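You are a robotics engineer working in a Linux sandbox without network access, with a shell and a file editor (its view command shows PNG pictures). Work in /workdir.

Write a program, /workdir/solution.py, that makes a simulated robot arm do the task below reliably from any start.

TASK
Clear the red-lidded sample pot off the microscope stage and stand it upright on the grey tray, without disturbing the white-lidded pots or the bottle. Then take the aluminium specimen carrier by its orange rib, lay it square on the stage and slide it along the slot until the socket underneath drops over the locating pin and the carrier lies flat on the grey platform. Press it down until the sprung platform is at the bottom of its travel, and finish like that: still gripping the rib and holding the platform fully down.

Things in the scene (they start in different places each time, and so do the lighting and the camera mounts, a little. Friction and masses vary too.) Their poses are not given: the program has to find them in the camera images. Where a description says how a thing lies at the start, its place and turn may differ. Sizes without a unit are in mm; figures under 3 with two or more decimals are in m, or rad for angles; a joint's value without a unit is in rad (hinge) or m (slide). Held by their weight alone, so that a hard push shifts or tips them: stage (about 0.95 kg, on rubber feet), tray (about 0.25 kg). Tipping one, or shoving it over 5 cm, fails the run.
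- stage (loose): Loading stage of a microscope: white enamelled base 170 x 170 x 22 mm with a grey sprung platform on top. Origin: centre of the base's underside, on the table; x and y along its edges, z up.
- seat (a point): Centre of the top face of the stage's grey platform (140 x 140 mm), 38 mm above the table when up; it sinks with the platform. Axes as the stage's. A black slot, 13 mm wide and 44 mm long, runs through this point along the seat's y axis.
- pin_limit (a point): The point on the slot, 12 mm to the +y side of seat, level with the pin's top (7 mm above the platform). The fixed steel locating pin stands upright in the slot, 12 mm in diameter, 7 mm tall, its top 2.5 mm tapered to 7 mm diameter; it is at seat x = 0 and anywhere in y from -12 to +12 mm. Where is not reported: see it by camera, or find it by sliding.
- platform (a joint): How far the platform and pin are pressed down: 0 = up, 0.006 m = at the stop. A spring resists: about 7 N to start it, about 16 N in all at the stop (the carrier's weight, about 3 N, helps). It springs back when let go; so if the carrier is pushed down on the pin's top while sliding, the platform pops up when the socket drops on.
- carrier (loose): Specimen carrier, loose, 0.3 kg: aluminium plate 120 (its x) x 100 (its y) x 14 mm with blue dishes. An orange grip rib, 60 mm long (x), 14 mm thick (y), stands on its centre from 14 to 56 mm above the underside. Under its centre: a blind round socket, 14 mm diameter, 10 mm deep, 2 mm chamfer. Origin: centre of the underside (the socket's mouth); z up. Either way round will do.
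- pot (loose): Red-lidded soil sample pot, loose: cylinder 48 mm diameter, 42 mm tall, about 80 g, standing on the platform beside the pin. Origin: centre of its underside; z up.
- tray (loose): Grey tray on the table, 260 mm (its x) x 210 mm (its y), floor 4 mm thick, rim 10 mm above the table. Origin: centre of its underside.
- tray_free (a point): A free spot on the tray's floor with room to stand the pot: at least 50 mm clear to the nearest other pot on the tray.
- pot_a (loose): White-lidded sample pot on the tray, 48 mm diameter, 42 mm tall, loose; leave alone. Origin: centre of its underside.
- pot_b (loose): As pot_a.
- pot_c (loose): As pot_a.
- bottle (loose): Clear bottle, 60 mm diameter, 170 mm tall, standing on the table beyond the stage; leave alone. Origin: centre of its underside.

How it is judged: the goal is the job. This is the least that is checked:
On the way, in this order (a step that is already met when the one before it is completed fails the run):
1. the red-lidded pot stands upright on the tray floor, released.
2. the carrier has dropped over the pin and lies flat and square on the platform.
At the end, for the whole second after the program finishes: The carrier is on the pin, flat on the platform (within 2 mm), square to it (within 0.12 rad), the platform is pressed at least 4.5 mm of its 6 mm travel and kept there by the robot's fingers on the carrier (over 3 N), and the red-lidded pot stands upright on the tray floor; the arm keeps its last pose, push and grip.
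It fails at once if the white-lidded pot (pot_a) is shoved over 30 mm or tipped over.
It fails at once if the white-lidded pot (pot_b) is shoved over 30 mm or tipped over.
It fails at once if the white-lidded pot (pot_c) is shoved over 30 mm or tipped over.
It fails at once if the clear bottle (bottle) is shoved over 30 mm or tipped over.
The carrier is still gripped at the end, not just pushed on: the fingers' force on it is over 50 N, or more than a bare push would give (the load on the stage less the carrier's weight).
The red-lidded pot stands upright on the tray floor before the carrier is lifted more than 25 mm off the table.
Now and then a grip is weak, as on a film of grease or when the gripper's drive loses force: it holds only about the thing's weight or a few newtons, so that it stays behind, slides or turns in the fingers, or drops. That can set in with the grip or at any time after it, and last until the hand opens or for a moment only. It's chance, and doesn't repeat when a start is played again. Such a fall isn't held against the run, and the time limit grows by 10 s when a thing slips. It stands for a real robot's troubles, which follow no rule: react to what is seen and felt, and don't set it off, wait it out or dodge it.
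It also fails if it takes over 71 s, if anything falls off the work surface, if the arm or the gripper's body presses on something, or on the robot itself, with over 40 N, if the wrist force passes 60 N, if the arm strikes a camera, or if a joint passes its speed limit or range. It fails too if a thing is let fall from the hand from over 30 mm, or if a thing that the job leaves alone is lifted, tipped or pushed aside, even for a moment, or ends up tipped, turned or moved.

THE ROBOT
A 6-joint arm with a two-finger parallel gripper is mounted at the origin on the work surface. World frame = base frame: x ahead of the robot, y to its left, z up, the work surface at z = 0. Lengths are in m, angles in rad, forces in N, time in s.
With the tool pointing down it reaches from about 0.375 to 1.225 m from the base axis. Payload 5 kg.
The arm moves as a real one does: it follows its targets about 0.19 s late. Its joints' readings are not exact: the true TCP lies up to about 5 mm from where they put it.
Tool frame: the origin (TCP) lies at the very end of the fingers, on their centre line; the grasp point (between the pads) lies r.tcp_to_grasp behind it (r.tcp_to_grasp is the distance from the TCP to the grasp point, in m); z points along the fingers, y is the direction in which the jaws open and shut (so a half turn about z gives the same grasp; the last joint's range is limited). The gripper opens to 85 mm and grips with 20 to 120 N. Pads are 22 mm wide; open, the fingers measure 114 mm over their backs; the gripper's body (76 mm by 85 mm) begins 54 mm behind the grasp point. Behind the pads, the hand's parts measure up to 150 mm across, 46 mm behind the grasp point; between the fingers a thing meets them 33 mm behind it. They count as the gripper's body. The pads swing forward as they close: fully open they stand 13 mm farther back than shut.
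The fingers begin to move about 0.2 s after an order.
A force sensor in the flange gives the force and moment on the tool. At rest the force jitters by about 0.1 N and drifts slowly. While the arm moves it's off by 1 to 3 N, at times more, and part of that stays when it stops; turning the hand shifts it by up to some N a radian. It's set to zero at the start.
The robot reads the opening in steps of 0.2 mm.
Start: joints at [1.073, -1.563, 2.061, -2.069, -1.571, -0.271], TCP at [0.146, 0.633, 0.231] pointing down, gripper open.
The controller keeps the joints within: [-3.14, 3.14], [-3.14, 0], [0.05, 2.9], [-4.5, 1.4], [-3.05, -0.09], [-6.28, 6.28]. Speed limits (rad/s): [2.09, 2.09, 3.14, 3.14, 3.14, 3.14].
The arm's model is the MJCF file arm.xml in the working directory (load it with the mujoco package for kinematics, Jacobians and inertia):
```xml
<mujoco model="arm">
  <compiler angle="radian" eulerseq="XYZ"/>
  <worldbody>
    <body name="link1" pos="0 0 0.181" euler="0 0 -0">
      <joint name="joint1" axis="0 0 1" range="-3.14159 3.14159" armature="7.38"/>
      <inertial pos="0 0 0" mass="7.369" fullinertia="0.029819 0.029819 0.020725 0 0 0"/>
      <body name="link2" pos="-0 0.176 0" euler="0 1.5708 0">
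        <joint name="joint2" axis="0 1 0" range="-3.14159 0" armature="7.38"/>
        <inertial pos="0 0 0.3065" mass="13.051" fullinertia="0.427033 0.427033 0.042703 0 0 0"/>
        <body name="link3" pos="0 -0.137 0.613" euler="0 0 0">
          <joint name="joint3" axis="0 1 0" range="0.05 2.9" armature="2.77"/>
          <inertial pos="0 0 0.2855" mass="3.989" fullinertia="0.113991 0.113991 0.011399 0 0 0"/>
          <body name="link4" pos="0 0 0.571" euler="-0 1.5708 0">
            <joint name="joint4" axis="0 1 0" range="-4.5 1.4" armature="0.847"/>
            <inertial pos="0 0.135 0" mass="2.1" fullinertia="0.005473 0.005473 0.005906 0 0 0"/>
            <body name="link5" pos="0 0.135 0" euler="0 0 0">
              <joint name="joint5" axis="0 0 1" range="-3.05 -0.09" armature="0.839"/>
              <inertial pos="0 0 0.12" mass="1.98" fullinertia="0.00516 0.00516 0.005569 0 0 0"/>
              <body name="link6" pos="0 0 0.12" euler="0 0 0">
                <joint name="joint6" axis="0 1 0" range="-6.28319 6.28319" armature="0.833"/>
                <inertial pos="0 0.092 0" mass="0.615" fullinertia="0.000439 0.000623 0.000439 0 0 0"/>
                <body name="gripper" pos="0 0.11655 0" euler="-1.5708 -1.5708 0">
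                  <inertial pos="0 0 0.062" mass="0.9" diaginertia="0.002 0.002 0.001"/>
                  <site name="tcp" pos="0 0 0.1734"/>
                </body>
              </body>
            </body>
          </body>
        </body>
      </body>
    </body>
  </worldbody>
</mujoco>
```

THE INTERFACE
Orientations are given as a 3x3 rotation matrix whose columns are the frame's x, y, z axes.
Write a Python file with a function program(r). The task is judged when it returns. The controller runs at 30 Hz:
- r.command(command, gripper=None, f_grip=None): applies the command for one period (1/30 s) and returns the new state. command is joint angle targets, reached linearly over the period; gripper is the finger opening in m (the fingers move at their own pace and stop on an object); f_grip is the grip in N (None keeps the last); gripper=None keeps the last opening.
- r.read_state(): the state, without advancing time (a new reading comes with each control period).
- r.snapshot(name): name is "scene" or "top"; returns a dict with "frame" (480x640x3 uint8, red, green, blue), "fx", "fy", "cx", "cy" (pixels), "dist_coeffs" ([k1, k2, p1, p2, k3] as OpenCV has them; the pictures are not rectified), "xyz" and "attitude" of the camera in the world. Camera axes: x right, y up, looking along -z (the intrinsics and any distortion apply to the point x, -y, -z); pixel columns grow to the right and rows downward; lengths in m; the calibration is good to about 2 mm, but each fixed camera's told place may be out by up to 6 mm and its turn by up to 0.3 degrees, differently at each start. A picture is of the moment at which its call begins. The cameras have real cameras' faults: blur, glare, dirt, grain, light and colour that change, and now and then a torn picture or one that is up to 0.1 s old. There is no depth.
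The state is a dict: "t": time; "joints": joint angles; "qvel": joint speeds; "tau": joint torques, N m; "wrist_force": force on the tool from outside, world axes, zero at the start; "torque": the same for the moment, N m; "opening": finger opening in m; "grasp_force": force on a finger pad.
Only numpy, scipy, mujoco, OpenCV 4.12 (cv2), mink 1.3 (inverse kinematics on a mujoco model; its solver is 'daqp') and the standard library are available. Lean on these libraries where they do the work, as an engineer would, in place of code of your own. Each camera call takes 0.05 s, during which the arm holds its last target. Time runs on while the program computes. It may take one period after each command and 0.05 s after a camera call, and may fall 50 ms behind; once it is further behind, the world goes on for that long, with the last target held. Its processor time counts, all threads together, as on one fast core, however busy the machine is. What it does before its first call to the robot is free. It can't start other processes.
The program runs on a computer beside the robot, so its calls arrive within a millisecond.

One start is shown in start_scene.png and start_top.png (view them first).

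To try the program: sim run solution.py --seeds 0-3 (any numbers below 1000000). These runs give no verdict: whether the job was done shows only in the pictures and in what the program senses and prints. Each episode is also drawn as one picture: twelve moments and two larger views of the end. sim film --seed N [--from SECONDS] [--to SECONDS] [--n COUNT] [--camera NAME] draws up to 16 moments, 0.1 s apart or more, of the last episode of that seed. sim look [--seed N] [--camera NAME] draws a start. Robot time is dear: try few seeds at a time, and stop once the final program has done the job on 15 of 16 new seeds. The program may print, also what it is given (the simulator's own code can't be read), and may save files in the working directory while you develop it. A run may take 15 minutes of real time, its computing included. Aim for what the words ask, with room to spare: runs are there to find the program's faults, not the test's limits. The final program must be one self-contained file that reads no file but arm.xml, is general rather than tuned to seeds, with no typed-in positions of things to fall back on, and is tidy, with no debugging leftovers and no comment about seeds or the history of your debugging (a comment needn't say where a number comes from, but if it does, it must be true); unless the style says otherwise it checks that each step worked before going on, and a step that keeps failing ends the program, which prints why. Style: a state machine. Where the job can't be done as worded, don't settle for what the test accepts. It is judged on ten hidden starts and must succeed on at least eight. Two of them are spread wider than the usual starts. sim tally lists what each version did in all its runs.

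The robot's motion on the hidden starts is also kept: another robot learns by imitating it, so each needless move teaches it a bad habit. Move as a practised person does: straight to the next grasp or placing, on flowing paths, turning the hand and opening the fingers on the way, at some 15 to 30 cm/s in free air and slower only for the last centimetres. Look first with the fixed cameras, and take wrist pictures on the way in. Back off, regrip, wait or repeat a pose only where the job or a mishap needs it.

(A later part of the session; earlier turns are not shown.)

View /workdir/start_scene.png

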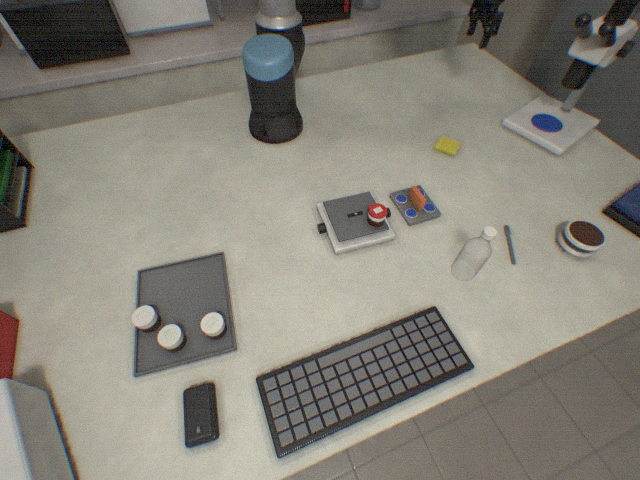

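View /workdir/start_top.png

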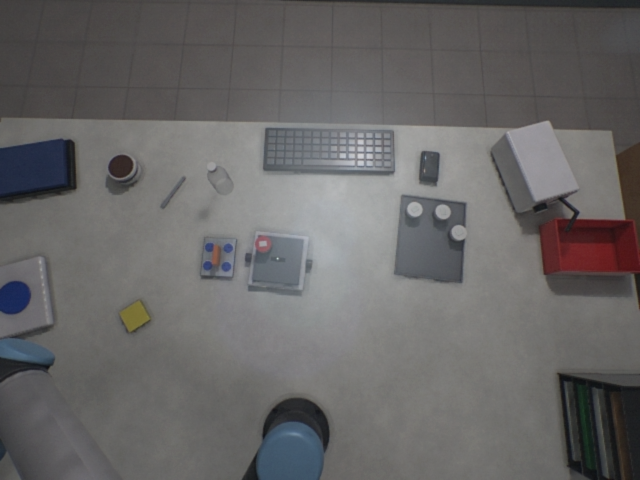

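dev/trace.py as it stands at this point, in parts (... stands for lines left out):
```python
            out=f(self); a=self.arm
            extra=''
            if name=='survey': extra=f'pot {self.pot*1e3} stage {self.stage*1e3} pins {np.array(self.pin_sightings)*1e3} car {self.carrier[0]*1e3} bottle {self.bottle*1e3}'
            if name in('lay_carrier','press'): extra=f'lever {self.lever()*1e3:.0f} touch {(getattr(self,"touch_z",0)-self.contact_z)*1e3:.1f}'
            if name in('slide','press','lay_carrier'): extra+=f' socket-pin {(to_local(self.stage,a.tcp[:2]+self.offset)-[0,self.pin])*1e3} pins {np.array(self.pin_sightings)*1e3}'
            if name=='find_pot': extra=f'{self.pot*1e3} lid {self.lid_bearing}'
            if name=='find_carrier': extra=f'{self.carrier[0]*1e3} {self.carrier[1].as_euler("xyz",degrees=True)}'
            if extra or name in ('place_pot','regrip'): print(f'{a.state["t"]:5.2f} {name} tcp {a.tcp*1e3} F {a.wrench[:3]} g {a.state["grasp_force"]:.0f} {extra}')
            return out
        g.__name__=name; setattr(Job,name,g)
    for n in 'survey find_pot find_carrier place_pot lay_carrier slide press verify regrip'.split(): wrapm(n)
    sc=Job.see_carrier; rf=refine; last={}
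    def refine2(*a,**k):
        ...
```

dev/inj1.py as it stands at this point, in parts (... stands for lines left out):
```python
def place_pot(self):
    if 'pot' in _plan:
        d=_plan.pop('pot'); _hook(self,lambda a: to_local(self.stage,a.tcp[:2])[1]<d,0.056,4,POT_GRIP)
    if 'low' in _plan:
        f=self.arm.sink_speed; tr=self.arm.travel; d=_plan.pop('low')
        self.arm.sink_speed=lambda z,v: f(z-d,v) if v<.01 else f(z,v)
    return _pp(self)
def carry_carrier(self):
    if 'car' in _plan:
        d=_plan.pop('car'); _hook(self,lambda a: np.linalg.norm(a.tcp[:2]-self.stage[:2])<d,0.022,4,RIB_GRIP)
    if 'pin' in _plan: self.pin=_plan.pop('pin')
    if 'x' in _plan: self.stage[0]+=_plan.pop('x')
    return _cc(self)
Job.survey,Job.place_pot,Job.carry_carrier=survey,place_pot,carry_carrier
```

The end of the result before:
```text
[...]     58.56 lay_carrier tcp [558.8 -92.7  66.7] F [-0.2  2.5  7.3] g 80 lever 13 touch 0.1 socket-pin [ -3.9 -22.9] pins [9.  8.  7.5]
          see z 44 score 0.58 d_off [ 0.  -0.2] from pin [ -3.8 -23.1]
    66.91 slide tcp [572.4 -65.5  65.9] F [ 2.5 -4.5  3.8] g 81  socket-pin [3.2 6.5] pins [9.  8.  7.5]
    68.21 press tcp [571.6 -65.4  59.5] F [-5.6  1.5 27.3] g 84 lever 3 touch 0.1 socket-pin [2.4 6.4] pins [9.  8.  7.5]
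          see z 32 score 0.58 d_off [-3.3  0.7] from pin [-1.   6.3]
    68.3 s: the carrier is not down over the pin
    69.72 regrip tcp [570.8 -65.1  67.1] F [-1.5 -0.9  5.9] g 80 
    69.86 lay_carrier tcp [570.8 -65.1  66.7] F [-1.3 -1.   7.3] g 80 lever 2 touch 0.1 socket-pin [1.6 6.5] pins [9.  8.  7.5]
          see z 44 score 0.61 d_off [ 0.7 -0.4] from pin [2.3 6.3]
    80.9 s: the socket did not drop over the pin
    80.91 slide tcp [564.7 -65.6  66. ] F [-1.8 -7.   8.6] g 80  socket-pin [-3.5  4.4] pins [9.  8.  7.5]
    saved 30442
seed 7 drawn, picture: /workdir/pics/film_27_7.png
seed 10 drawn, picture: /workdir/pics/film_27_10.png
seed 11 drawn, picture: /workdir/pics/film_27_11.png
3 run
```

```bash
cd /workdir/dev; python plot.py 30442 31.5 33.6 3; echo; python plot.py 30442 42.6 44.8 4; cd ..; sim film --seed 7 --from 19.5 --to 26.5 --n 16
```

```text
31.51 [  564.1   -87.8    66.1] [  564.1   -90.1    66.5] [   -1.7     0.1     5.1] -0.43  0.04  0.02 13.1 79.2
31.61 [  564.4   -86.6    66.1] [  564.3   -89.0    66.5] [   -1.3    -0.5     5.5] -0.42  0.05  0.01 13.1 79.2
31.71 [  564.7   -85.5    66.1] [  564.6   -87.8    66.5] [   -1.4    -0.3     5.6] -0.44  0.06  0.01 13.1 79.2
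31.81 [  565.0   -84.3    66.1] [  564.8   -86.7    66.5] [   -1.1    -0.7     5.1] -0.46  0.07 -0.00 13.1 79.2
31.91 [  565.2   -83.1    66.1] [  565.1   -85.5    66.5] [   -1.8    -0.7     5.6] -0.44  0.07  0.00 13.1 79.2
32.01 [  565.5   -82.0    66.1] [  565.4   -84.3    66.5] [   -1.6    -0.3     5.3] -0.47  0.08 -0.00 13.1 79.2
32.11 [  565.8   -80.8    66.1] [  565.7   -83.1    66.5] [   -1.8    -0.9     5.6] -0.50  0.07  0.01 13.1 79.1
32.21 [  566.1   -79.6    66.1] [  565.9   -82.0    66.5] [   -1.9    -0.5     5.2] -0.49  0.08  0.00 13.1 79.1
32.31 [  566.3   -78.4    66.1] [  566.2   -80.8    66.5] [   -2.0    -0.9     5.3] -0.49  0.07  0.01 13.1 79.1
32.41 [  566.6   -77.3    66.1] [  566.5   -79.6    66.5] [   -2.2    -1.0     5.4] -0.51  0.08  0.01 13.1 79.1
32.51 [  566.9   -76.1    66.1] [  566.8   -78.5    66.5] [   -2.0    -0.3     5.0] -0.51  0.09  0.02 13.1 79.1
32.61 [  567.2   -74.9    66.1] [  567.0   -77.3    66.5] [   -1.9    -0.4     5.7] -0.52  0.08  0.01 13.1 79.1
32.71 [  567.4   -73.8    66.1] [  567.3   -76.1    66.5] [   -1.7    -0.3     5.4] -0.52  0.08  0.01 13.1 79.1
32.81 [  567.7   -72.6    66.1] [  567.6   -75.0    66.5] [   -1.8    -0.1     5.1] -0.51  0.08  0.03 13.1 79.1
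32.91 [  568.0   -71.4    66.1] [  567.8   -73.8    66.4] [   -1.7    -0.0     4.4] -0.48  0.06  0.02 13.1 79.0
33.01 [  568.3   -70.3    66.1] [  568.1   -72.6    66.4] [   -2.6     0.9     4.8] -0.19  0.45  0.02 13.1 79.0
33.11 [  568.5   -69.1    66.1] [  567.7   -71.1    65.9] [   -7.0     0.9     1.8] -0.06  1.50  0.01 13.1 78.6
33.21 [  568.8   -67.9    66.1] [  567.8   -70.0    65.9] [   -8.0    -0.2     2.5] -0.68  1.88  0.00 13.1 78.7
33.31 [  569.1   -66.8    66.1] [  568.2   -68.9    65.9] [   -6.1    -1.8     1.5] -0.98  1.39 -0.01 13.1 78.6
33.41 [  569.4   -65.6    66.1] [  568.6   -67.9    66.0] [   -5.0    -2.5     1.4] -1.23  1.17 -0.01 13.1 78.6
33.51 [  569.6   -64.4    66.1] [  569.0   -66.8    66.1] [   -4.3    -2.9     1.1] -1.37  0.93 -0.01 13.1 78.6

42.66 [  564.3   -93.3    65.7] [  566.9   -93.6    66.1] [    3.9     4.9     3.5]  0.95 -1.47  0.04 13.1 57.7
42.79 [  562.8   -92.9    65.7] [  565.4   -93.5    66.1] [    3.9     2.3     2.0]  0.34 -1.44  0.04 13.1 57.4
42.92 [  561.2   -92.5    65.7] [  563.9   -93.2    66.1] [    4.2     2.0     1.5]  0.23 -1.47  0.04 13.1 57.4
43.06 [  560.6   -91.6    65.7] [  562.3   -92.8    66.1] [    3.5     1.6     1.1]  0.13 -1.42  0.05 13.1 57.4
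43.19 [  560.9   -90.8    64.9] [  561.5   -92.0    66.1] [    3.1    -0.5     0.9] -0.35 -1.25  0.04 13.1 57.4
43.33 [  561.0   -91.0    63.3] [  561.5   -91.5    65.6] [    1.2    -2.4     4.6] -0.86 -0.74  0.01 13.1 57.8
43.46 [  561.1   -91.1    61.7] [  561.6   -91.5    64.3] [   -0.7    -2.5     5.8] -0.74 -0.30  0.02 13.1 58.1
43.59 [  561.1   -91.2    60.1] [  561.6   -91.5    62.7] [   -2.1    -1.1     7.2] -0.44  0.08  0.01 13.1 60.8
43.73 [  561.1   -91.3    58.5] [  561.6   -91.6    61.1] [   -2.4    -0.6     6.6] -0.37  0.05  0.02 13.3 58.5
43.86 [  561.1   -91.3    56.9] [  561.6   -91.6    59.4] [   -2.0     0.2     6.7] -0.26  0.03  0.03 13.3 57.9
43.99 [  561.1   -91.3    55.3] [  561.6   -91.6    57.9] [   -3.1     0.6     8.5] -0.04  0.21  0.01 13.1 80.0
44.12 [  561.1   -91.3    54.9] [  561.6   -91.6    56.4] [   -3.3     1.6    10.5]  0.08  0.43  0.00 13.1 80.2
44.26 [  561.1   -91.3    54.6] [  561.6   -91.6    55.7] [   -4.0     1.1    12.1]  0.15  0.59  0.01 13.1 80.4
44.39 [  561.1   -91.3    54.3] [  561.6   -91.6    55.3] [   -4.3     1.4    12.6]  0.20  0.67  0.00 13.1 80.5
44.52 [  561.1   -91.3    54.0] [  561.7   -91.6    55.0] [   -5.6     2.1    16.2]  0.38  0.99 -0.00 13.1 81.0
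44.66 [  561.1   -91.3    53.9] [  561.8   -91.7    54.9] [   -7.3     3.5    21.6]  0.70  1.55 -0.01 13.1 81.8
picture: /workdir/pics/part_0_7.png
```

View /workdir/pics/part_0_7.png

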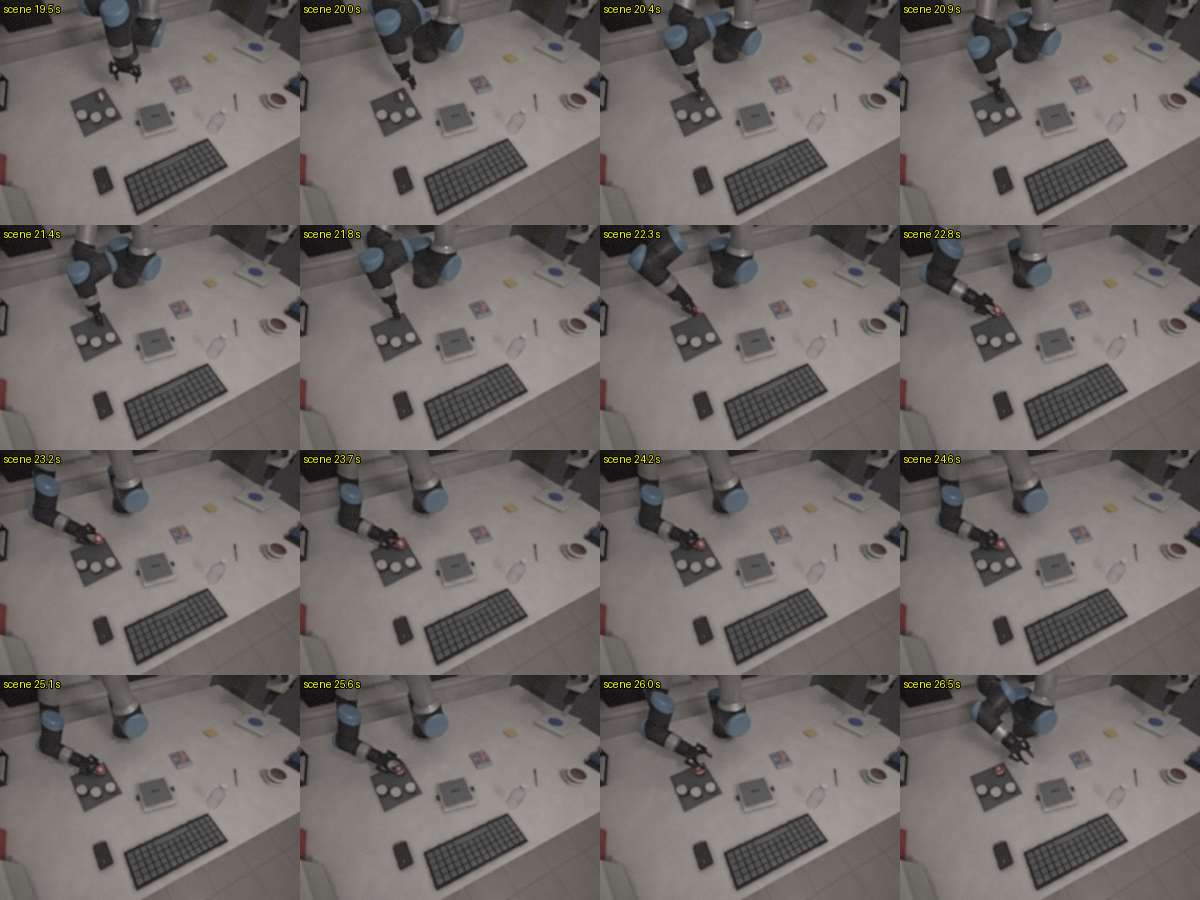

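```bash
cd /workdir; python - <<'E'
s=open('solution.py').read()
def rep(a,b):
    global s
    assert s.count(a)==1,(s.count(a),a)
    s=s.replace(a,b)
def between(a,b,new):
    global s
    i=s.index(a); j=s.index(b,i); s=s[:i]+new+s[j:]
rep("import Counter, deque","import Counter, deque, namedtuple")
rep("RIB_THICKNESS, RIB_TOP = 0.014, 0.056","RIB_THICKNESS = 0.014")
between("# How the job is done","# ---------------------------------------------------------------- geometry",'''# How the job is done (m, m/s, N).
CRUISE, ACCELERATION = 0.28, 0.7
APPROACH_SPEED, SLIDE_SPEED = 0.045, 0.012
SOFT_TOUCH, HARD_TOUCH = 0.014, 0.007   # speeds at which to meet the sprung platform, and anything rigid
POT_HOLD, RIB_HOLD = 0.014, 0.022       # the fingertips' height above the held thing's underside
CARRY_HEIGHT = 0.095                    # of a carried thing's underside
LOOKOUT_HEIGHT = 0.2                    # of the TCP while the cameras look for a lost thing
SLIDE_LEAD = 0.011                      # the carrier is laid down this far short of the pin
SLIDE_SINK = 0.0015                     # the spring is pushed in this far while sliding
ON_PIN_Z = PLATFORM_Z + PIN_HEIGHT + RIB_HOLD    # the TCP's height when the carrier meets the pin's top
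PRESS_LOAD = 25
RIGHTING_TILT = np.radians(65)          # turned up this far, a lying pot settles on its base when let go
MAX_TRIES = 5                           # of any one state

Grip = namedtuple("Grip", "thing width force release")
POT_SIDES = Grip("pot", 2 * POT_RADIUS, 20, 0.072)
POT_ENDS = Grip("pot", POT_HEIGHT, 20, 0.072)
RIB_SIDES = Grip("carrier", RIB_THICKNESS, 80, 0.045)


class Failure(Exception):
    """The job cannot go on."""


class Lost(Exception):
    """The thing that should be between the fingers is not."""


''')
rep('''        self.order = {}
        self.update''','''        self.order, self.grip = {}, None
        self.update''')
rep('''    def fingers(self, opening, grip=None):
        """Order an opening; it goes out with the next step."""
        self.order = {"gripper": opening, "f_grip": grip}

    def step(self, velocity=(0, 0, 0)):
''','''    def step(self, velocity=(0, 0, 0)):
        """One control period. Raises Lost if a held thing has left the fingers."""
''')
rep('''        self.update(self.robot.command(self.commanded.q, **order))
''','''        self.update(self.robot.command(self.commanded.q, **order))
        if self.grip and abs(self.state["opening"] - self.grip.width) > 0.006:
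            grip, self.grip = self.grip, None
            raise Lost(grip.thing)
''')
between("    def wait(self, seconds","    def travel(",'''    def wait(self, seconds, until=lambda: False):
        for _ in range(round(seconds / DT)):
            self.step()
            if until():
                break

''')
between("    def sink_speed(","# ---------------------------------------------------------------- the job",'''    def glide(self, goal, speed):
        """Move along a short straight line; yields after each step."""
        steps = max(1, round(np.linalg.norm(goal - self.target) / speed / DT))
        velocity = (goal - self.target) / steps / DT
        for _ in range(steps):
            yield self.step(velocity)

    def sink(self, xy, contact_z, touch_speed, top_speed=APPROACH_SPEED):
        """One step down, closing in on xy and slowing to the touch speed just above the expected contact."""
        speed = np.clip(touch_speed + 6 * (self.target[2] - contact_z - 0.002), touch_speed, top_speed)
        self.step(np.r_[8 * (xy - self.target[:2]), -speed])

    def fingers(self, opening, force=None):
        """Order an opening; it goes out with the next step."""
        self.order = {"gripper": opening, "f_grip": force}

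    def finish_closing(self, grip):
        """Wait for the closing fingers to take hold. Raises Lost if they close on nothing."""
        self.wait(1.3, lambda: self.state["grasp_force"] > 0.85 * grip.force)
        self.grip = grip
        self.step()

    @property
    def firm(self):
        return self.state["grasp_force"] > 0.85 * self.grip.force

    def let_go(self, opening):
        self.grip = None
        self.fingers(opening)
        self.wait(1.0, lambda: self.state["opening"] > opening - 0.012)


def complete(move):
    for _ in move:
        pass


''')
between("class Job:","def program(r):",'''class Job:
    """The state machine: each state is a method that returns the next state, or None when done.

    With no mishap it runs: survey, fetch_pot, grip_pot, place_pot, fetch_carrier, grip_carrier,
    carry_carrier, lay_carrier, slide, press, verify.
    """

    def __init__(self, robot):
        self.robot, self.arm = robot, Arm(robot)
        self.corrections = {"top": np.zeros(3), "scene": np.zeros(3)}    # to the cameras' told places
        self.trouble = None
        # The layout.
        self.stage = self.tray = self.carrier_home = None    # x, y, yaw
        self.stage_score = None          # how well the stage fitted the scene view
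        self.pin_sightings = []          # along the slot
        self.white_pots = self.bottle = None
        self.pot = None                  # x, y and the height of what it rests on
        self.lid_bearing = None          # if the pot lies on its side
        self.pot_grip = None
        self.carrier = None              # position and attitude, when out of the hand
        # The carrier in the hand.
        self.offset = np.zeros(2)        # from the TCP, as the joints tell it, to the carrier in the scene view
        self.touch_z = None              # the TCP's height when the carrier met the stage
        self.blocked = self.seated = False

    def run(self):
        state, tries = self.survey, Counter()
        while state:
            tries[state] += 1
            if tries[state] > MAX_TRIES:
                raise Failure(f"{state.__name__} keeps failing: {self.trouble}")
            try:
                state = state()
            except Lost as lost:
                state = self.mishap(f"the {lost} is not in the hand",
                                    self.find_pot if str(lost) == "pot" else self.find_carrier)

    def mishap(self, trouble, next_state):
        self.trouble = trouble
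        print(f"{self.arm.state['t']:.1f} s: {trouble}")
        return next_state

    # ------------------------------------------------------------ shared helpers

    @property
    def pin(self):
        return np.median(self.pin_sightings)

    def look(self, camera, shots=1):
        return View([self.robot.snapshot(camera) for _ in range(shots)], self.corrections[camera])

    def look_with_both(self):
        return [self.look("top", 3), self.look("scene", 3)]

    def floor_under(self, xy):
        if distance_to_box(to_local(self.stage, xy), PLATFORM_SIDE / 2) < 0:
            return PLATFORM_Z
        return TRAY_FLOOR if distance_to_box(to_local(self.tray, xy), TRAY_SIZE / 2) < 0 else 0.0

    def obstacles(self):
        """What the TCP's path keeps away from: the arm's own base, the bottle and the white pots."""
        return [(np.zeros(2), INNER_REACH), (self.bottle, BOTTLE_RADIUS + 0.11)] + [(p, 0.07) for p in self.white_pots]

    def crowding(self, pose, hand_half, low_half):
        """By how much a hand at the pose (x, y, yaw) lacks room, given its half sizes overall and low down."""
        things = [(self.bottle[None], BOTTLE_RADIUS + 0.03, hand_half), (self.white_pots, POT_RADIUS + 0.015, low_half)]
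        if self.floor_under(pose[:2]) < PLATFORM_Z:
            things.append((to_world(self.stage, BASE[:, :2]), 0.015, low_half))
        return sum(max(0, room - distance_to_box(to_local(pose, xy), half).min()) for xy, room, half in things)

    def reach(self, goal, attitude, drop, opening):
        """Take the empty hand to a grasp; False if it meets something on the way down."""
        arm = self.arm
        height = max(0.10, goal[2] + drop + 0.04)
        for done in arm.travel(goal, attitude, 0.035, height, drop, self.obstacles()):
            if done > 0.1 and opening:
                arm.fingers(opening)
                opening = None
            if done < 0.95:
                arm.tare()
            elif arm.load > 12:
                arm.target = arm.tcp + [0, 0, 0.005]
                return False
        return True

    def set_back(self, grasp):
        """Lower a weakly held thing to where it was taken from, and open the fingers round it."""
        arm = self.arm
        arm.target[2] = arm.tcp[2]
        arm.tare()
        while arm.tcp[2] > grasp[2] + 0.001 and arm.load < 12:
            arm.sink(grasp[:2], grasp[2], HARD_TOUCH, SOFT_TOUCH if arm.firm else APPROACH_SPEED)
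        arm.target[2] = max(arm.tcp[2], grasp[2])
        arm.let_go(arm.grip.release)
        complete(arm.glide(grasp, APPROACH_SPEED))

    def set_down(self, goal, doubt):
        """Lower the held thing until it is felt to rest, which may be up to doubt above the goal, and let go."""
        arm = self.arm
        arm.tare()
        while arm.load < 4 and arm.tcp[2] > goal[2] - 0.004:
            arm.sink(goal[:2], goal[2] + doubt, HARD_TOUCH if arm.target[2] < goal[2] + 0.006 else SOFT_TOUCH)
        arm.target[2] = arm.tcp[2] + 0.0003
        arm.let_go(arm.grip.release)

    def stand_clear(self):
        """Lift the empty hand and swing it aside, so that both cameras see where it was."""
        arm = self.arm
        bearing = np.arctan2(arm.tcp[1], arm.tcp[0]) + 0.7
        goal = np.r_[0.5 * np.cos(bearing), 0.5 * np.sin(bearing), LOOKOUT_HEIGHT]
        complete(arm.travel(goal, pointing_down(arm.yaw), 0.05, LOOKOUT_HEIGHT, 0.0, self.obstacles()))
        arm.wait(0.3)

    # ------------------------------------------------------------ the layout

    def survey(self):
        views = self.look_with_both()
        lid_z = PLATFORM_Z + POT_HEIGHT
        rough, _ = search(views, "red", lid_z, LID)
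        lids, lid_scores = zip(*(refine(view, "red", lid_z, LID, rough, 0.016) for view in views))
        if max(lid_scores) < 0.42:
            return self.mishap("the red pot is not to be seen", self.survey)
        pot = lids[np.argmax(lid_scores)]
        if min(lid_scores) > 0.2:    # shift both cameras so that they agree on the pot
            pot = np.mean(lids, axis=0)
            for camera, view, lid in zip(("top", "scene"), views, lids):
                self.corrections[camera] += pot - lid
                view.xyz += pot - lid
        self.pot = np.r_[pot[:2], PLATFORM_Z]

        rough, _ = search(views, "dark", PLATFORM_Z, STAGE, turns(np.pi, 30), pot, 0.17, 0.004)
        stages, stage_scores = zip(*(fit_stage(view, rough) for view in views))
        self.stage, self.stage_score = np.r_[stages[1][:2], np.mean(stages, axis=0)[2]], stage_scores[1]
        self.pin_sightings = [find_pin(view, stage) for view, stage in zip(views, stages)]

        self.carrier_home, carrier_score = find_flat_carrier(views)
        self.carrier = flat_on_table(self.carrier_home)

        rough, _ = search(views, "dark", TRAY_RIM, TRAY, turns(np.pi, 30), step=0.008)
        self.tray, tray_score = refine_in_all(views, "dark", TRAY_RIM, TRAY, rough, 0.016, 0.08)
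        self.white_pots = find_white_pots(views, self.tray)
        self.bottle = find_bottle(views, (self.stage[:2] + self.carrier_home[:2]) / 2)
        for name, score in ("stage", max(stage_scores)), ("carrier", carrier_score), ("tray", tray_score):
            if score < 0.27:
                return self.mishap(f"the {name} is not to be seen", self.survey)
        return self.fetch_pot

    def review_stage(self, view):
        """Update the stage and the pin from a scene view, if it shows them clearly."""
        yaws = self.stage[2] + turns(0.7, 7)
        rough, _ = search([view], "dark", PLATFORM_Z, STAGE, yaws, self.stage, 0.12, 0.004)
        stage, score = fit_stage(view, rough)
        if score > 0.85 * self.stage_score:
            if abs(stage[2] - self.stage[2]) < 0.04:
                stage[2] = (stage[2] + self.stage[2]) / 2
            self.stage = stage
            self.pin_sightings.append(find_pin(view, stage))

    # ------------------------------------------------------------ the pot

    def fetch_pot(self):
        """Reach for the pot's sides; for its ends if it lies hemmed in."""
        def crowding(yaw):
            return self.crowding(np.r_[self.pot[:2], yaw], HAND_HALF, FINGERS_HALF)

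        self.pot_grip = POT_SIDES
        if self.lid_bearing is None:
            handy = self.carrier_home[2]
            yaw = min(handy + turns(np.pi, 36), key=lambda yaw: abs(yaw - handy) + 200 * crowding(yaw))
        elif crowding(self.lid_bearing) < crowding(self.lid_bearing + np.pi / 2) + 0.008:
            yaw = wrap(self.lid_bearing, np.pi)
        else:
            yaw, self.pot_grip = wrap(self.lid_bearing + np.pi / 2, np.pi), POT_ENDS
        if not self.reach(self.pot + [0, 0, POT_HOLD], pointing_down(yaw), 0.038, 0.085):
            return self.mishap("the fingers met something above the pot", self.find_pot)
        return self.grip_pot

    def grip_pot(self):
        arm = self.arm
        arm.fingers(0.0, self.pot_grip.force)
        arm.finish_closing(self.pot_grip)
        if not arm.firm:
            arm.let_go(self.pot_grip.release)
            return self.mishap("the grip on the pot is weak", self.grip_pot)
        return self.place_pot

    def free_spot(self, room_wanted):
        """The nearest place on the tray that is well clear of the rim and the other pots."""
        spots = to_world(self.tray, grid((0, 0), TRAY_SIZE / 2 - 0.055, 0.005).reshape(-1, 2))
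        room = np.linalg.norm(spots[:, None] - self.white_pots, axis=2).min(axis=1)
        shortfall = np.maximum(room_wanted - room, 0) + np.maximum(INNER_REACH - np.linalg.norm(spots, axis=1), 0)
        return spots[np.argmin(np.linalg.norm(spots - self.pot[:2], axis=1) + 10 * shortfall)]

    def righting_pose(self, spot):
        """The TCP's place and attitude that stand a lying pot on the rim of its base, ready to settle on the spot."""
        def crowding(bearing):
            behind = to_world(np.r_[spot, bearing], [-0.09, 0])
            return self.crowding(np.r_[behind, bearing], (0.2, HAND_HALF[1]), (0.09, HAND_HALF[1]))

        bearing = min(np.arctan2(spot[1], spot[0]) + np.array([np.pi / 2, -np.pi / 2]), key=crowding)
        lean = Rotation.from_euler("yz", [-RIGHTING_TILT, bearing])
        rim = np.r_[to_world(np.r_[spot, bearing], [POT_RADIUS, 0]), TRAY_FLOOR]
        return rim + lean.apply([POT_HEIGHT / 2, 0, POT_HOLD]), lean * pointing_down(self.arm.yaw - self.lid_bearing)

    def place_pot(self):
        arm = self.arm
        lying = self.lid_bearing is not None
        spot = self.free_spot(0.135 if lying else 0.115)
        goal, attitude = np.r_[spot, TRAY_FLOOR + POT_HOLD], arm.attitude
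        if lying and self.pot_grip == POT_SIDES:
            goal, attitude = self.righting_pose(spot)
        grasp, doubt = arm.target.copy(), 0.008 if lying else 0.0
        for done in arm.travel(goal + [0, 0, 0.02], attitude, 0.025, CARRY_HEIGHT + POT_HOLD, 0.015,
                               self.obstacles(), APPROACH_SPEED):
            if not arm.firm:
                if np.linalg.norm((arm.tcp - grasp)[:2]) < 0.005:
                    self.set_back(grasp)
                    return self.mishap("the grip on the pot gave way", self.grip_pot)
                doubt = 0.022    # it may hang lower in the fingers now
            if doubt and done > 0.9999:
                break
        self.set_down(goal, doubt)
        self.pot = np.r_[spot, TRAY_FLOOR]
        return self.find_pot if self.pot_grip == POT_ENDS else self.fetch_carrier

    def find_pot(self):
        """The pot is not standing on the tray, nor in the hand: it has stayed behind, or fallen."""
        arm = self.arm
        arm.let_go(0.085)
        self.lid_bearing = None
        if self.pot[2] == PLATFORM_Z and np.linalg.norm(arm.tcp[:2] - self.pot[:2]) < 0.12:
            lid, score = refine(self.look("scene", 3), "red", PLATFORM_Z + POT_HEIGHT, LID, self.pot, 0.024)
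            if score > 0.45 and self.floor_under(lid[:2]) == PLATFORM_Z:
                self.pot[:2] = lid[:2]
                return self.fetch_pot
        if arm.tcp[2] < LOOKOUT_HEIGHT - 0.01 and np.linalg.norm(arm.tcp[:2] - self.carrier_home[:2]) > 0.02:
            self.stand_clear()
        views = self.look_with_both()
        area = {"centre": (self.pot[:2] + self.tray[:2]) / 2, "half": 0.33}
        rough, _ = max((search(views, "red", z + POT_HEIGHT, LID, **area) for z in (0.0, PLATFORM_Z)),
                       key=lambda found: found[1])
        place = find_upright_pot(views, np.r_[rough[:2], self.floor_under(rough[:2])])
        if place is None:
            place, self.lid_bearing, score = find_lying_pot(views, self.floor_under, **area)
            if score < 0.55:
                return self.mishap("the red pot is not to be seen, upright or on its side", self.find_pot)
        self.pot = place
        on_tray = distance_to_box(to_local(self.tray, place[:2]), TRAY_SIZE / 2) < -0.035
        return self.fetch_carrier if on_tray and self.lid_bearing is None else self.fetch_pot

    # ------------------------------------------------------------ the carrier

    def fetch_carrier(self):
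        place, attitude = self.carrier
        hand = min((attitude * pointing_down(yaw) for yaw in (0, np.pi)),
                   key=lambda hand: (hand * self.arm.attitude.inv()).magnitude())
        opening = RIB_SIDES.release if place[2] == 0 else 0.065
        if not self.reach(place + attitude.apply([0, 0, RIB_HOLD]), hand, 0.045, opening):
            return self.mishap("the fingers met something above the rib", self.find_carrier)
        return self.grip_carrier

    def grip_carrier(self):
        """While the fingers close, check the pot on the tray and take a clear look at the stage."""
        arm = self.arm
        arm.fingers(0.0, RIB_SIDES.force)
        arm.step()
        view = self.look("scene", 3)
        over_stage = np.linalg.norm(arm.tcp[:2] - self.stage[:2]) < BASE_SIDE
        if not over_stage:
            if all(find_upright_pot([self.look("top", shots), view], self.pot) is None for shots in (1, 3)):
                return self.mishap("the pot is not standing where it was put", self.find_pot)
            self.review_stage(view)
        arm.finish_closing(RIB_SIDES)
        if not arm.firm:
            arm.let_go(RIB_SIDES.release)
            return self.mishap("the grip on the rib is weak", self.grip_carrier)
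        return self.carry_carrier

    def see_carrier(self, underside_z, span):
        """Where the scene camera sees the held carrier, given its height; None if it does not."""
        guess = np.r_[self.arm.tcp[:2] + self.offset, self.arm.yaw]
        for shots in (1, 3):
            pose, score = refine(self.look("scene", shots), "blue", underside_z + DISH_Z, DISHES, guess, span)
            if score > 0.17:
                return pose[:2]
        return None

    def measure_offset(self, underside_z, span):
        seen = self.see_carrier(underside_z, span)
        if seen is not None:
            self.offset = seen - self.arm.tcp[:2]

    def over_slot(self, across, along):
        """The TCP's place that puts the socket at a point of the platform."""
        return to_world(self.stage, [across, along]) - self.offset

    def heading_to_pin(self):
        """The socket's place along the slot, and the way (+1 or -1) from there to the pin."""
        along = to_local(self.stage, self.arm.tcp[:2] + self.offset)[1]
        return along, 1 if self.pin > along else -1

    def carry_carrier(self):
        """Bring the carrier square to just above the pin's level, lining it up with the slot on the way down."""
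        arm = self.arm
        self.offset, self.seated = np.zeros(2), False
        landing = self.pin - self.heading_to_pin()[1] * SLIDE_LEAD
        square = pointing_down(arm.yaw + wrap(self.stage[2] - arm.yaw, np.pi))
        grasp = arm.target.copy()
        for _ in arm.travel(np.r_[self.over_slot(0, landing), ON_PIN_Z + 0.028], square, 0.04,
                            CARRY_HEIGHT + RIB_HOLD, 0.0, self.obstacles(), APPROACH_SPEED):
            if not arm.firm and np.linalg.norm((arm.tcp - grasp)[:2]) < 0.005:
                self.set_back(grasp)
                return self.mishap("the grip on the rib gave way", self.grip_carrier)
        arm.tare()
        lined_up = False
        while arm.load < 5 and arm.tcp[2] > ON_PIN_Z + 0.003:
            if not lined_up and arm.tcp[2] < ON_PIN_Z + 0.024:
                self.measure_offset(arm.tcp[2] - RIB_HOLD, 0.014)
                lined_up = True
            arm.sink(self.over_slot(0, landing), ON_PIN_Z, SOFT_TOUCH)
        if arm.load < 2.5:
            arm.tare()
        return self.lay_carrier

    def lay_carrier(self):
        """Bring the carrier to bear on the pin, with the spring pushed in a little."""
        arm = self.arm
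        while arm.tcp[2] > ON_PIN_Z - 0.02:
            if arm.load < 5:
                arm.step([0, 0, -SOFT_TOUCH])
                continue
            self.touch_z = arm.tcp[2]
            arm.target[2] = self.touch_z - SLIDE_SINK
            arm.wait(0.13)
            if arm.load > 5.5:
                return self.slide
        raise Failure("the carrier met nothing where the stage should be")

    def bears_on_its_end(self):
        """Whether the load acts near an end of the carrier, as it does when it has turned in the fingers."""
        arm = self.arm
        moment = arm.wrench[3:] - np.cross([0, 0, -SENSOR_TO_TCP - RIB_HOLD], arm.wrench[:3])
        return abs(moment @ arm.attitude.apply([0, 1, 0])) > 0.04 * arm.load

    def slide(self):
        """Slide along the slot until the pin springs up into the socket; after a miss, try beside it."""
        arm = self.arm
        self.seated = self.blocked = False
        if self.touch_z > ON_PIN_Z + 0.003 and self.bears_on_its_end():
            return self.mishap("the carrier has turned in the fingers", self.regrip)
        resting_load = min(arm.load, 8.5)
        self.measure_offset(PLATFORM_Z + PIN_HEIGHT - SLIDE_SINK, 0.018)
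        along, heading = self.heading_to_pin()
        end = heading * (PIN_RANGE + 0.003)
        course = [(0, along + 0.003 * heading), (0, end), (0, -end),
                  (0.005, -end), (0.005, end), (-0.005, end), (-0.005, -end)]
        for point in course:
            for _ in arm.glide(np.r_[self.over_slot(*point), arm.target[2]], SLIDE_SPEED):
                if arm.load < resting_load - 3:
                    return self.press
                if np.linalg.norm(arm.wrench[:2]) > 10:    # the pin is in the socket already
                    self.blocked = True
                    arm.target[:2] = arm.tcp[:2]
                    return self.press
        return self.mishap("the socket did not drop over the pin", self.start_over)

    def press(self):
        """Go down over the pin, yielding to it sideways, and push the platform to its stop."""
        arm = self.arm
        steady = 0
        for _ in range(round(7 / DT)):
            if arm.load < 11:
                side = arm.wrench[:2]
                give = 0.0005 * side * max(0, 1 - 2.0 / (np.linalg.norm(side) + 1e-6))
                arm.step(np.r_[give, -0.012])
            else:
                arm.step([0, 0, 0.00022 * (arm.load - PRESS_LOAD)])
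            steady = steady + 1 if abs(arm.load - PRESS_LOAD) < 4 else 0
            if steady == 6:
                return self.verify
        return self.mishap("the platform did not come to its stop", self.regrip)

    def verify(self):
        """The carrier is seated if it is seen at the pin, or has sunk by the pin's height besides the travel."""
        arm = self.arm
        seen = self.see_carrier(PLATFORM_Z - PLATFORM_TRAVEL, 0.012)
        hand_sank = self.touch_z - arm.tcp[2] > PLATFORM_TRAVEL + 0.65 * PIN_HEIGHT
        if seen is None:
            self.seated = self.seated or self.blocked or (hand_sank and arm.firm)
        else:
            tolerance = 0.012 if self.blocked else 0.0055 if self.seated else 0.003
            at_pin = np.linalg.norm(seen - to_world(self.stage, [0, self.pin])) < tolerance
            sank_with_hand = hand_sank and np.linalg.norm(seen - arm.tcp[:2] - self.offset) < 0.002
            self.seated = at_pin or sank_with_hand
        arm.step()
        if not self.seated:
            return self.mishap("the carrier is not down over the pin", self.regrip)
        if not arm.firm:
            return self.mishap("the grip on the rib is weak", self.regrip)
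        if self.bears_on_its_end():
            return self.mishap("the carrier is not flat on the platform", self.regrip)
        if arm.load < PRESS_LOAD - 5:
            return self.mishap("the push has slackened", self.press)
        return None

    def regrip(self):
        """Ease off, let the carrier settle on the stage, and take the rib afresh."""
        arm = self.arm
        for _ in arm.glide(arm.target + [0, 0, 0.015], SOFT_TOUCH):
            if arm.load < 8:
                break
        arm.target[2] = arm.tcp[2]
        arm.let_go(0.036)
        complete(arm.glide(np.r_[arm.target[:2], ON_PIN_Z - (PIN_HEIGHT if self.seated else 0)], APPROACH_SPEED))
        arm.fingers(0.0, RIB_SIDES.force)
        arm.finish_closing(RIB_SIDES)
        if not arm.firm:
            return self.mishap("the grip on the rib is weak", self.regrip)
        return self.press if self.seated else self.lay_carrier

    def start_over(self):
        """Put the carrier back where it lay, for a fresh grip and a clear look at the stage."""
        arm = self.arm
        grasp = np.r_[self.carrier_home[:2], RIB_HOLD]
        goal = grasp + [0, 0, self.touch_z - ON_PIN_Z]
        attitude = pointing_down(arm.yaw + wrap(self.carrier_home[2] - arm.yaw, np.pi))
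        complete(arm.travel(goal + [0, 0, 0.03], attitude, 0.02, CARRY_HEIGHT + RIB_HOLD, 0.02, self.obstacles()))
        self.set_down(goal, 0.02)
        self.carrier = flat_on_table(self.carrier_home)
        complete(arm.glide(grasp, APPROACH_SPEED))
        return self.grip_carrier

    def find_carrier(self):
        """The carrier is not in the hand: it has stayed behind, or fallen."""
        arm = self.arm
        arm.let_go(RIB_SIDES.release)
        home = self.carrier_home
        if np.linalg.norm(arm.tcp[:2] - home[:2]) < 0.12:
            pose, score = refine(self.look("scene", 3), "blue", DISH_Z, DISHES, home, 0.024, 0.2)
            if score > 0.28 and np.linalg.norm(pose[:2] - home[:2]) < 0.02:
                self.carrier = flat_on_table(pose)
                return self.fetch_carrier
        if arm.tcp[2] < LOOKOUT_HEIGHT - 0.01:
            self.stand_clear()
        views = self.look_with_both()
        area = {"centre": (home[:2] + self.stage[:2]) / 2, "half": 0.38}
        rough, _ = max((search(views, "blue", z + DISH_Z, DISHES, turns(np.pi / 2, 8), **area)
                        for z in (0.0, 0.02, 0.04)), key=lambda found: found[1])
        place, attitude, score = find_leaning_carrier(views, rough)
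        if score < 0.4:
            return self.mishap("the carrier is not to be seen with its rib up", self.find_carrier)
        self.carrier = place, attitude
        if place[2] < 0.008:
            self.carrier = flat_on_table(find_flat_carrier(views, centre=place, half=0.1)[0])
        return self.fetch_carrier


''')
between("def find_flat_carrier(","def fit_colours(",'''def find_flat_carrier(views, **area):
    """The pose of the carrier on the table, and its score. The dishes form a square; the rib settles the turn."""
    rough, _ = search(views, "blue", DISH_Z, DISHES, turns(np.pi / 2, 8), **area)
    pose, score = refine_in_all(views, "blue", DISH_Z, DISHES, rough, 0.012, 0.2)

    def rib_colour(candidate):
        rib = at_height(to_world(candidate, RIB[:, :2]), RIB[:, 2])
        return sum(view.read("orange", rib[None]).mean() for view in views)

    pose = max(pose, pose + [0, 0, np.pi / 2], key=rib_colour)
    return np.r_[pose[:2], wrap(pose[2], np.pi)], score


''')
rep('''def circle(radius''','''def flat_on_table(pose):
    """A pose (x, y, yaw) as a position and an attitude."""
    return np.r_[pose[:2], 0.0], Rotation.from_euler("z", pose[2])


def circle(radius''')
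rep("STAGE = np.vstack","BASE = rectangle((BASE_SIDE, BASE_SIDE), 0.01)\nSTAGE = np.vstack")
open('solution.py','w').write(s)

t=open('dev/trace.py').read()
t=t.replace("f'lever {self.lever()*1e3:.0f} touch {(getattr(self,\"touch_z\",0)-self.contact_z)*1e3:.1f}'","f'lever {abs((a.wrench[3:]-np.cross([0,0,-.312],a.wrench[:3]))@a.attitude.apply([0,1,0]))/a.load*1e3:.0f} touch {(self.touch_z-ON_PIN_Z)*1e3:.1f}'").replace("verify regrip'","verify regrip start_over'").replace("('place_pot','regrip')","('place_pot','regrip','start_over')")
open('dev/trace.py','w').write(t)
t=open('dev/inj1.py').read()
t=t.replace("POT_GRIP","20").replace("RIB_GRIP","80")
t=t.replace("self.pin=_plan.pop('pin')","self.pin_sightings=[_plan.pop('pin')]")
a=t.index("    if 'low' in");b=t.index("    return _pp")
t=t[:a]+t[b:]
t=t.replace("    if 'x' in _plan","    if 'lead' in _plan: globals()['SLIDE_LEAD']=_plan.pop('lead')\n    if 'x' in _plan")
open('dev/inj1.py','w').write(t)
E
python -c "import solution"; (cat dev/inj1.py; echo "PLANS={'30442':{'x':.008},'31496':{'x':.016},'29746':{'lead':0.0},'29851':{'car':.15}}") > dev/inj.py; dev/run.sh 0,1,4,11 dev/inj.py
```

```text
seed 0: ran (40.17 s, 0.15 s of it while the program computed)
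  peaks (forces smoothed over 0.04 s; joint_speed as a share of its limit): {'wrist_N': 23.59, 'joint_speed': 0.32}
     0.00 survey tcp [146.2 633.4 231.3] F [0. 0. 0.] g 0 pot [691.8 -59.3  38. ] stage [ 655.9 -103.9 -234.9] pins [2.5 4.5] car [449.2 224.8   0. ] bottle [768.6 252.5]
     8.82 place_pot tcp [ 339.3 -354.6   17.4] F [0.2 0.6 0.4] g 0 
          see z 69 score 0.40 d_off [ 0.9 -1.3] from pin [ 0.4 10.4]
    15.70 lay_carrier tcp [674.2 -87.3  66.7] F [-0.9  1.1  8.7] g 79 lever 30 touch 0.8 socket-pin [ 0.1 11. ] pins [2.5 4.5 4.5]
          see z 44 score 0.41 d_off [-1.3  0. ] from pin [-1.2 10.7]
    27.0 s: the socket did not drop over the pin
    27.02 slide tcp [670.4 -88.9  66.8] F [-0.  -2.   8.5] g 79  socket-pin [-4.6  8.2] pins [2.5 4.5 4.5]
    32.12 start_over tcp [449.2 224.8  22.5] F [0.4 0.2 2.9] g 0 
          see z 69 score 0.42 d_off [ 0.4 -1.8] from pin [0.1 9.9]
    35.80 lay_carrier tcp [658.9 -87.   66.7] F [-2.   0.8  8.3] g 79 lever 15 touch 0.8 socket-pin [ 0.1 10.9] pins [2.5 4.5 4.5 4.5]
          see z 44 score 0.42 d_off [-0.4  0.4] from pin [-0.4 11.3]
    36.88 slide tcp [657.2 -97.1  66.6] F [ 0.9 -1.   2.3] g 78  socket-pin [0.3 1.1] pins [2.5 4.5 4.5 4.5]
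    38.78 press tcp [657.4 -99.7  54.8] F [-5.   1.9 24.1] g 81 lever 4 touch 0.8 socket-pin [ 1.1 -1.4] pins [2.5 4.5 4.5 4.5]
          see z 32 score 0.39 d_off [0.4 0.4] from pin [ 1.4 -0.8]
    Done: the pot is on the tray and the carrier is held down on the pin.
    saved 31496
seed 1: stopped at 71.00 s: out of time (71.0 s, 0.32 s of it while the program computed)
  peaks (forces smoothed over 0.04 s; joint_speed as a share of its limit): {'wrist_N': 12.26, 'joint_speed': 0.28}
     0.00 survey tcp [146.2 633.4 231.3] F [0. 0. 0.] g 0 pot [577.3 179.2  38. ] stage [598.9 136.5 225.4] pins [2.  3.5] car [508.2 405.8   0. ] bottle [809.6 239.2]
     8.18 place_pot tcp [ 463.  -310.1   17.9] F [0.9 0.3 1.2] g 0 
          see z 69 score 0.37 d_off [-1.1  4.7] from pin [-0.3  5.6]
    15.63 lay_carrier tcp [599.7 135.6  59.6] F [-2.4 -1.   8.1] g 79 lever 49 touch -6.3 socket-pin [0.1 0. ] pins [2.  3.5 3. ]
          see z 44 score 0.37 d_off [ 3.3 -2.9] from pin [ 2.7 -3.5]
    25.8 s: the socket did not drop over the pin
    25.78 slide tcp [595.1 122.3  59.4] F [-1.4  7.3  8.7] g 79  socket-pin [ -4.8 -15.5] pins [2.  3.5 3. ]
    29.62 start_over tcp [508.2 405.8  22.6] F [ 0.1 -0.5  3.7] g 0 
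          see z 69 score 0.36 d_off [-1.3  4.9] from pin [-0.5  5.9]
    33.47 lay_carrier tcp [595.2 122.   59.5] F [-2.2  0.   8.1] g 79 lever 36 touch -6.4 socket-pin [0.1 0. ] pins [2.  3.5 3.  2. ]
          see z 44 score 0.39 d_off [ 3.3 -2.9] from pin [ 2.7 -3.6]
    43.7 s: the socket did not drop over the pin
    43.68 slide tcp [590.6 109.1  59.3] F [-1.3  6.9  8.3] g 79  socket-pin [ -4.8 -15. ] pins [2.  3.5 3.  2. ]
    47.55 start_over tcp [508.2 405.8  22.5] F [-0.  -0.8  3.4] g 0 
          see z 69 score 0.34 d_off [-0.9  5.1] from pin [0.1 6. ]
    51.47 lay_carrier tcp [590.3 108.6  59.1] F [-3.   0.5  8.5] g 79 lever 44 touch -6.7 socket-pin [0.1 0. ] pins [2.  3.5 3.  2.  2.5]
          see z 44 score 0.35 d_off [ 3.3 -3.1] from pin [ 2.6 -3.8]
    61.7 s: the socket did not drop over the pin
    61.72 slide tcp [585.8  96.   59. ] F [-1.7  7.8  9. ] g 79  socket-pin [ -4.8 -15. ] pins [2.  3.5 3.  2.  2.5]
    65.62 start_over tcp [508.2 405.8  22.6] F [-0.  -0.4  3.7] g 0 
          see z 69 score 0.36 d_off [-1.1  5.3] from pin [-0.   6.3]
    69.57 lay_carrier tcp [585.9  96.1  59.1] F [-2.8 -0.3  8.9] g 79 lever 44 touch -6.7 socket-pin [ 0.1 -0. ] pins [2.  3.5 3.  2.  2.5 3. ]
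          see z 44 score 0.38 d_off [ 3.8 -2.9] from pin [ 3.1 -3.7]
    saved 29746
seed 4: ran (29.68 s, 0.3 s of it while the program computed)
  peaks (forces smoothed over 0.04 s; joint_speed as a share of its limit): {'wrist_N': 24.63, 'joint_speed': 0.31}
     0.00 survey tcp [146.2 633.4 231.3] F [0. 0. 0.] g 0 pot [666.3 -40.1  38. ] stage [ 647.4  -84.3 -210.8] pins [7.5 8. ] car [459.4 325.2   0. ] bottle [785.4 216.5]
     8.23 place_pot tcp [ 434.8 -269.3   17.5] F [0.9 0.9 0.4] g 0 
       INJECT at [593.2  54.1 116.8]
    13.9 s: the carrier is not in the hand
    17.00 find_carrier tcp [403.1 295.8 200. ] F [0.5 0.7 0.2] g 0 [629.2 -21.8  39.7] [ -6.1   1.1 -12.9]
          see z 67 score 0.44 d_off [ 0.2 -1.6] from pin [0.2 9.7]
    22.40 lay_carrier tcp [651.4 -64.2  65.8] F [-1.6  1.1  8.8] g 79 lever 4 touch -0.1 socket-pin [ 0.1 11. ] pins [7.5 8.  8. ]
          see z 44 score 0.44 d_off [-0.2  0. ] from pin [-0.1 10.9]
    23.18 slide tcp [650.4 -70.7  65.7] F [-0.8 -2.4  3.1] g 79  socket-pin [0.3 4.3] pins [7.5 8.  8. ]
    25.32 press tcp [650.4 -73.2  54.3] F [-4.8 -0.7 23.7] g 82 lever 46 touch -0.1 socket-pin [0.8 1.9] pins [7.5 8.  8. ]
          see z 32 score 0.43 d_off [-0.2  0.4] from pin [0.5 2.3]
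    25.4 s: the carrier is not flat on the platform
    26.80 regrip tcp [649.7 -73.   60.2] F [-1.5 -1.2  5.6] g 78 
    28.30 press tcp [650.4 -73.2  53.9] F [-6.9  0.4 24.7] g 80 lever 2 touch -0.1 socket-pin [0.8 1.9] pins [7.5 8.  8. ]
          see z 32 score 0.44 d_off [0.7 0.2] from pin [1.4 2.3]
    Done: the pot is on the tray and the carrier is held down on the pin.
    saved 29851
seed 11: ran (32.87 s, 0.3 s of it while the program computed)
  peaks (forces smoothed over 0.04 s; joint_speed as a share of its limit): {'wrist_N': 27.12, 'joint_speed': 0.32}
     0.00 survey tcp [146.2 633.4 231.3] F [0. 0. 0.] g 0 pot [552.3 -29.6  38. ] stage [ 562.6  -82.6 -234.3] pins [9. 8.] car [369.3 371.4   0. ] bottle [706.  240.4]
     8.27 place_pot tcp [ 376.  -373.9   17.9] F [0.6 0.2 1.2] g 0 
          see z 69 score 0.57 d_off [ 3.1 -3.8] from pin [3.2 8.7]
    15.95 lay_carrier tcp [572.3 -60.4  68.9] F [-1.7 -0.4  9.4] g 83 lever 8 touch 3.4 socket-pin [ 0.3 10.8] pins [9.  8.  7.5]
          see z 44 score 0.55 d_off [-2.2  0.4] from pin [-2.  10.8]
    26.97 slide tcp [566.4 -73.7  69.1] F [0.4 4.  2.5] g 82  socket-pin [-4.7 -3.5] pins [9.  8.  7.5]
    28.70 press tcp [566.6 -71.4  58.8] F [-12.4   5.   24.6] g 85 lever 66 touch 3.4 socket-pin [-5.1 -1.3] pins [9.  8.  7.5]
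          see z 32 score 0.55 d_off [-0.7  0.4] from pin [-5.8 -1. ]
    28.8 s: the carrier is not flat on the platform
    30.22 regrip tcp [566.3 -71.4  60.1] F [-2.3  0.2  7. ] g 79 
    31.48 press tcp [566.6 -71.5  54.1] F [-10.5   3.9  28.1] g 82 lever 13 touch 3.4 socket-pin [-5.  -1.4] pins [9.  8.  7.5]
          see z 32 score 0.52 d_off [-1.6  0.9] from pin [-6.7 -0.9]
    Done: the pot is on the tray and the carrier is held down on the pin.
    saved 30442
seed 0 drawn, picture: /workdir/pics/film_31_0.png
seed 1 drawn, picture: /workdir/pics/film_31_1.png
seed 4 drawn, picture: /workdir/pics/film_31_4.png
seed 11 drawn, picture: /workdir/pics/film_31_11.png
4 run
```

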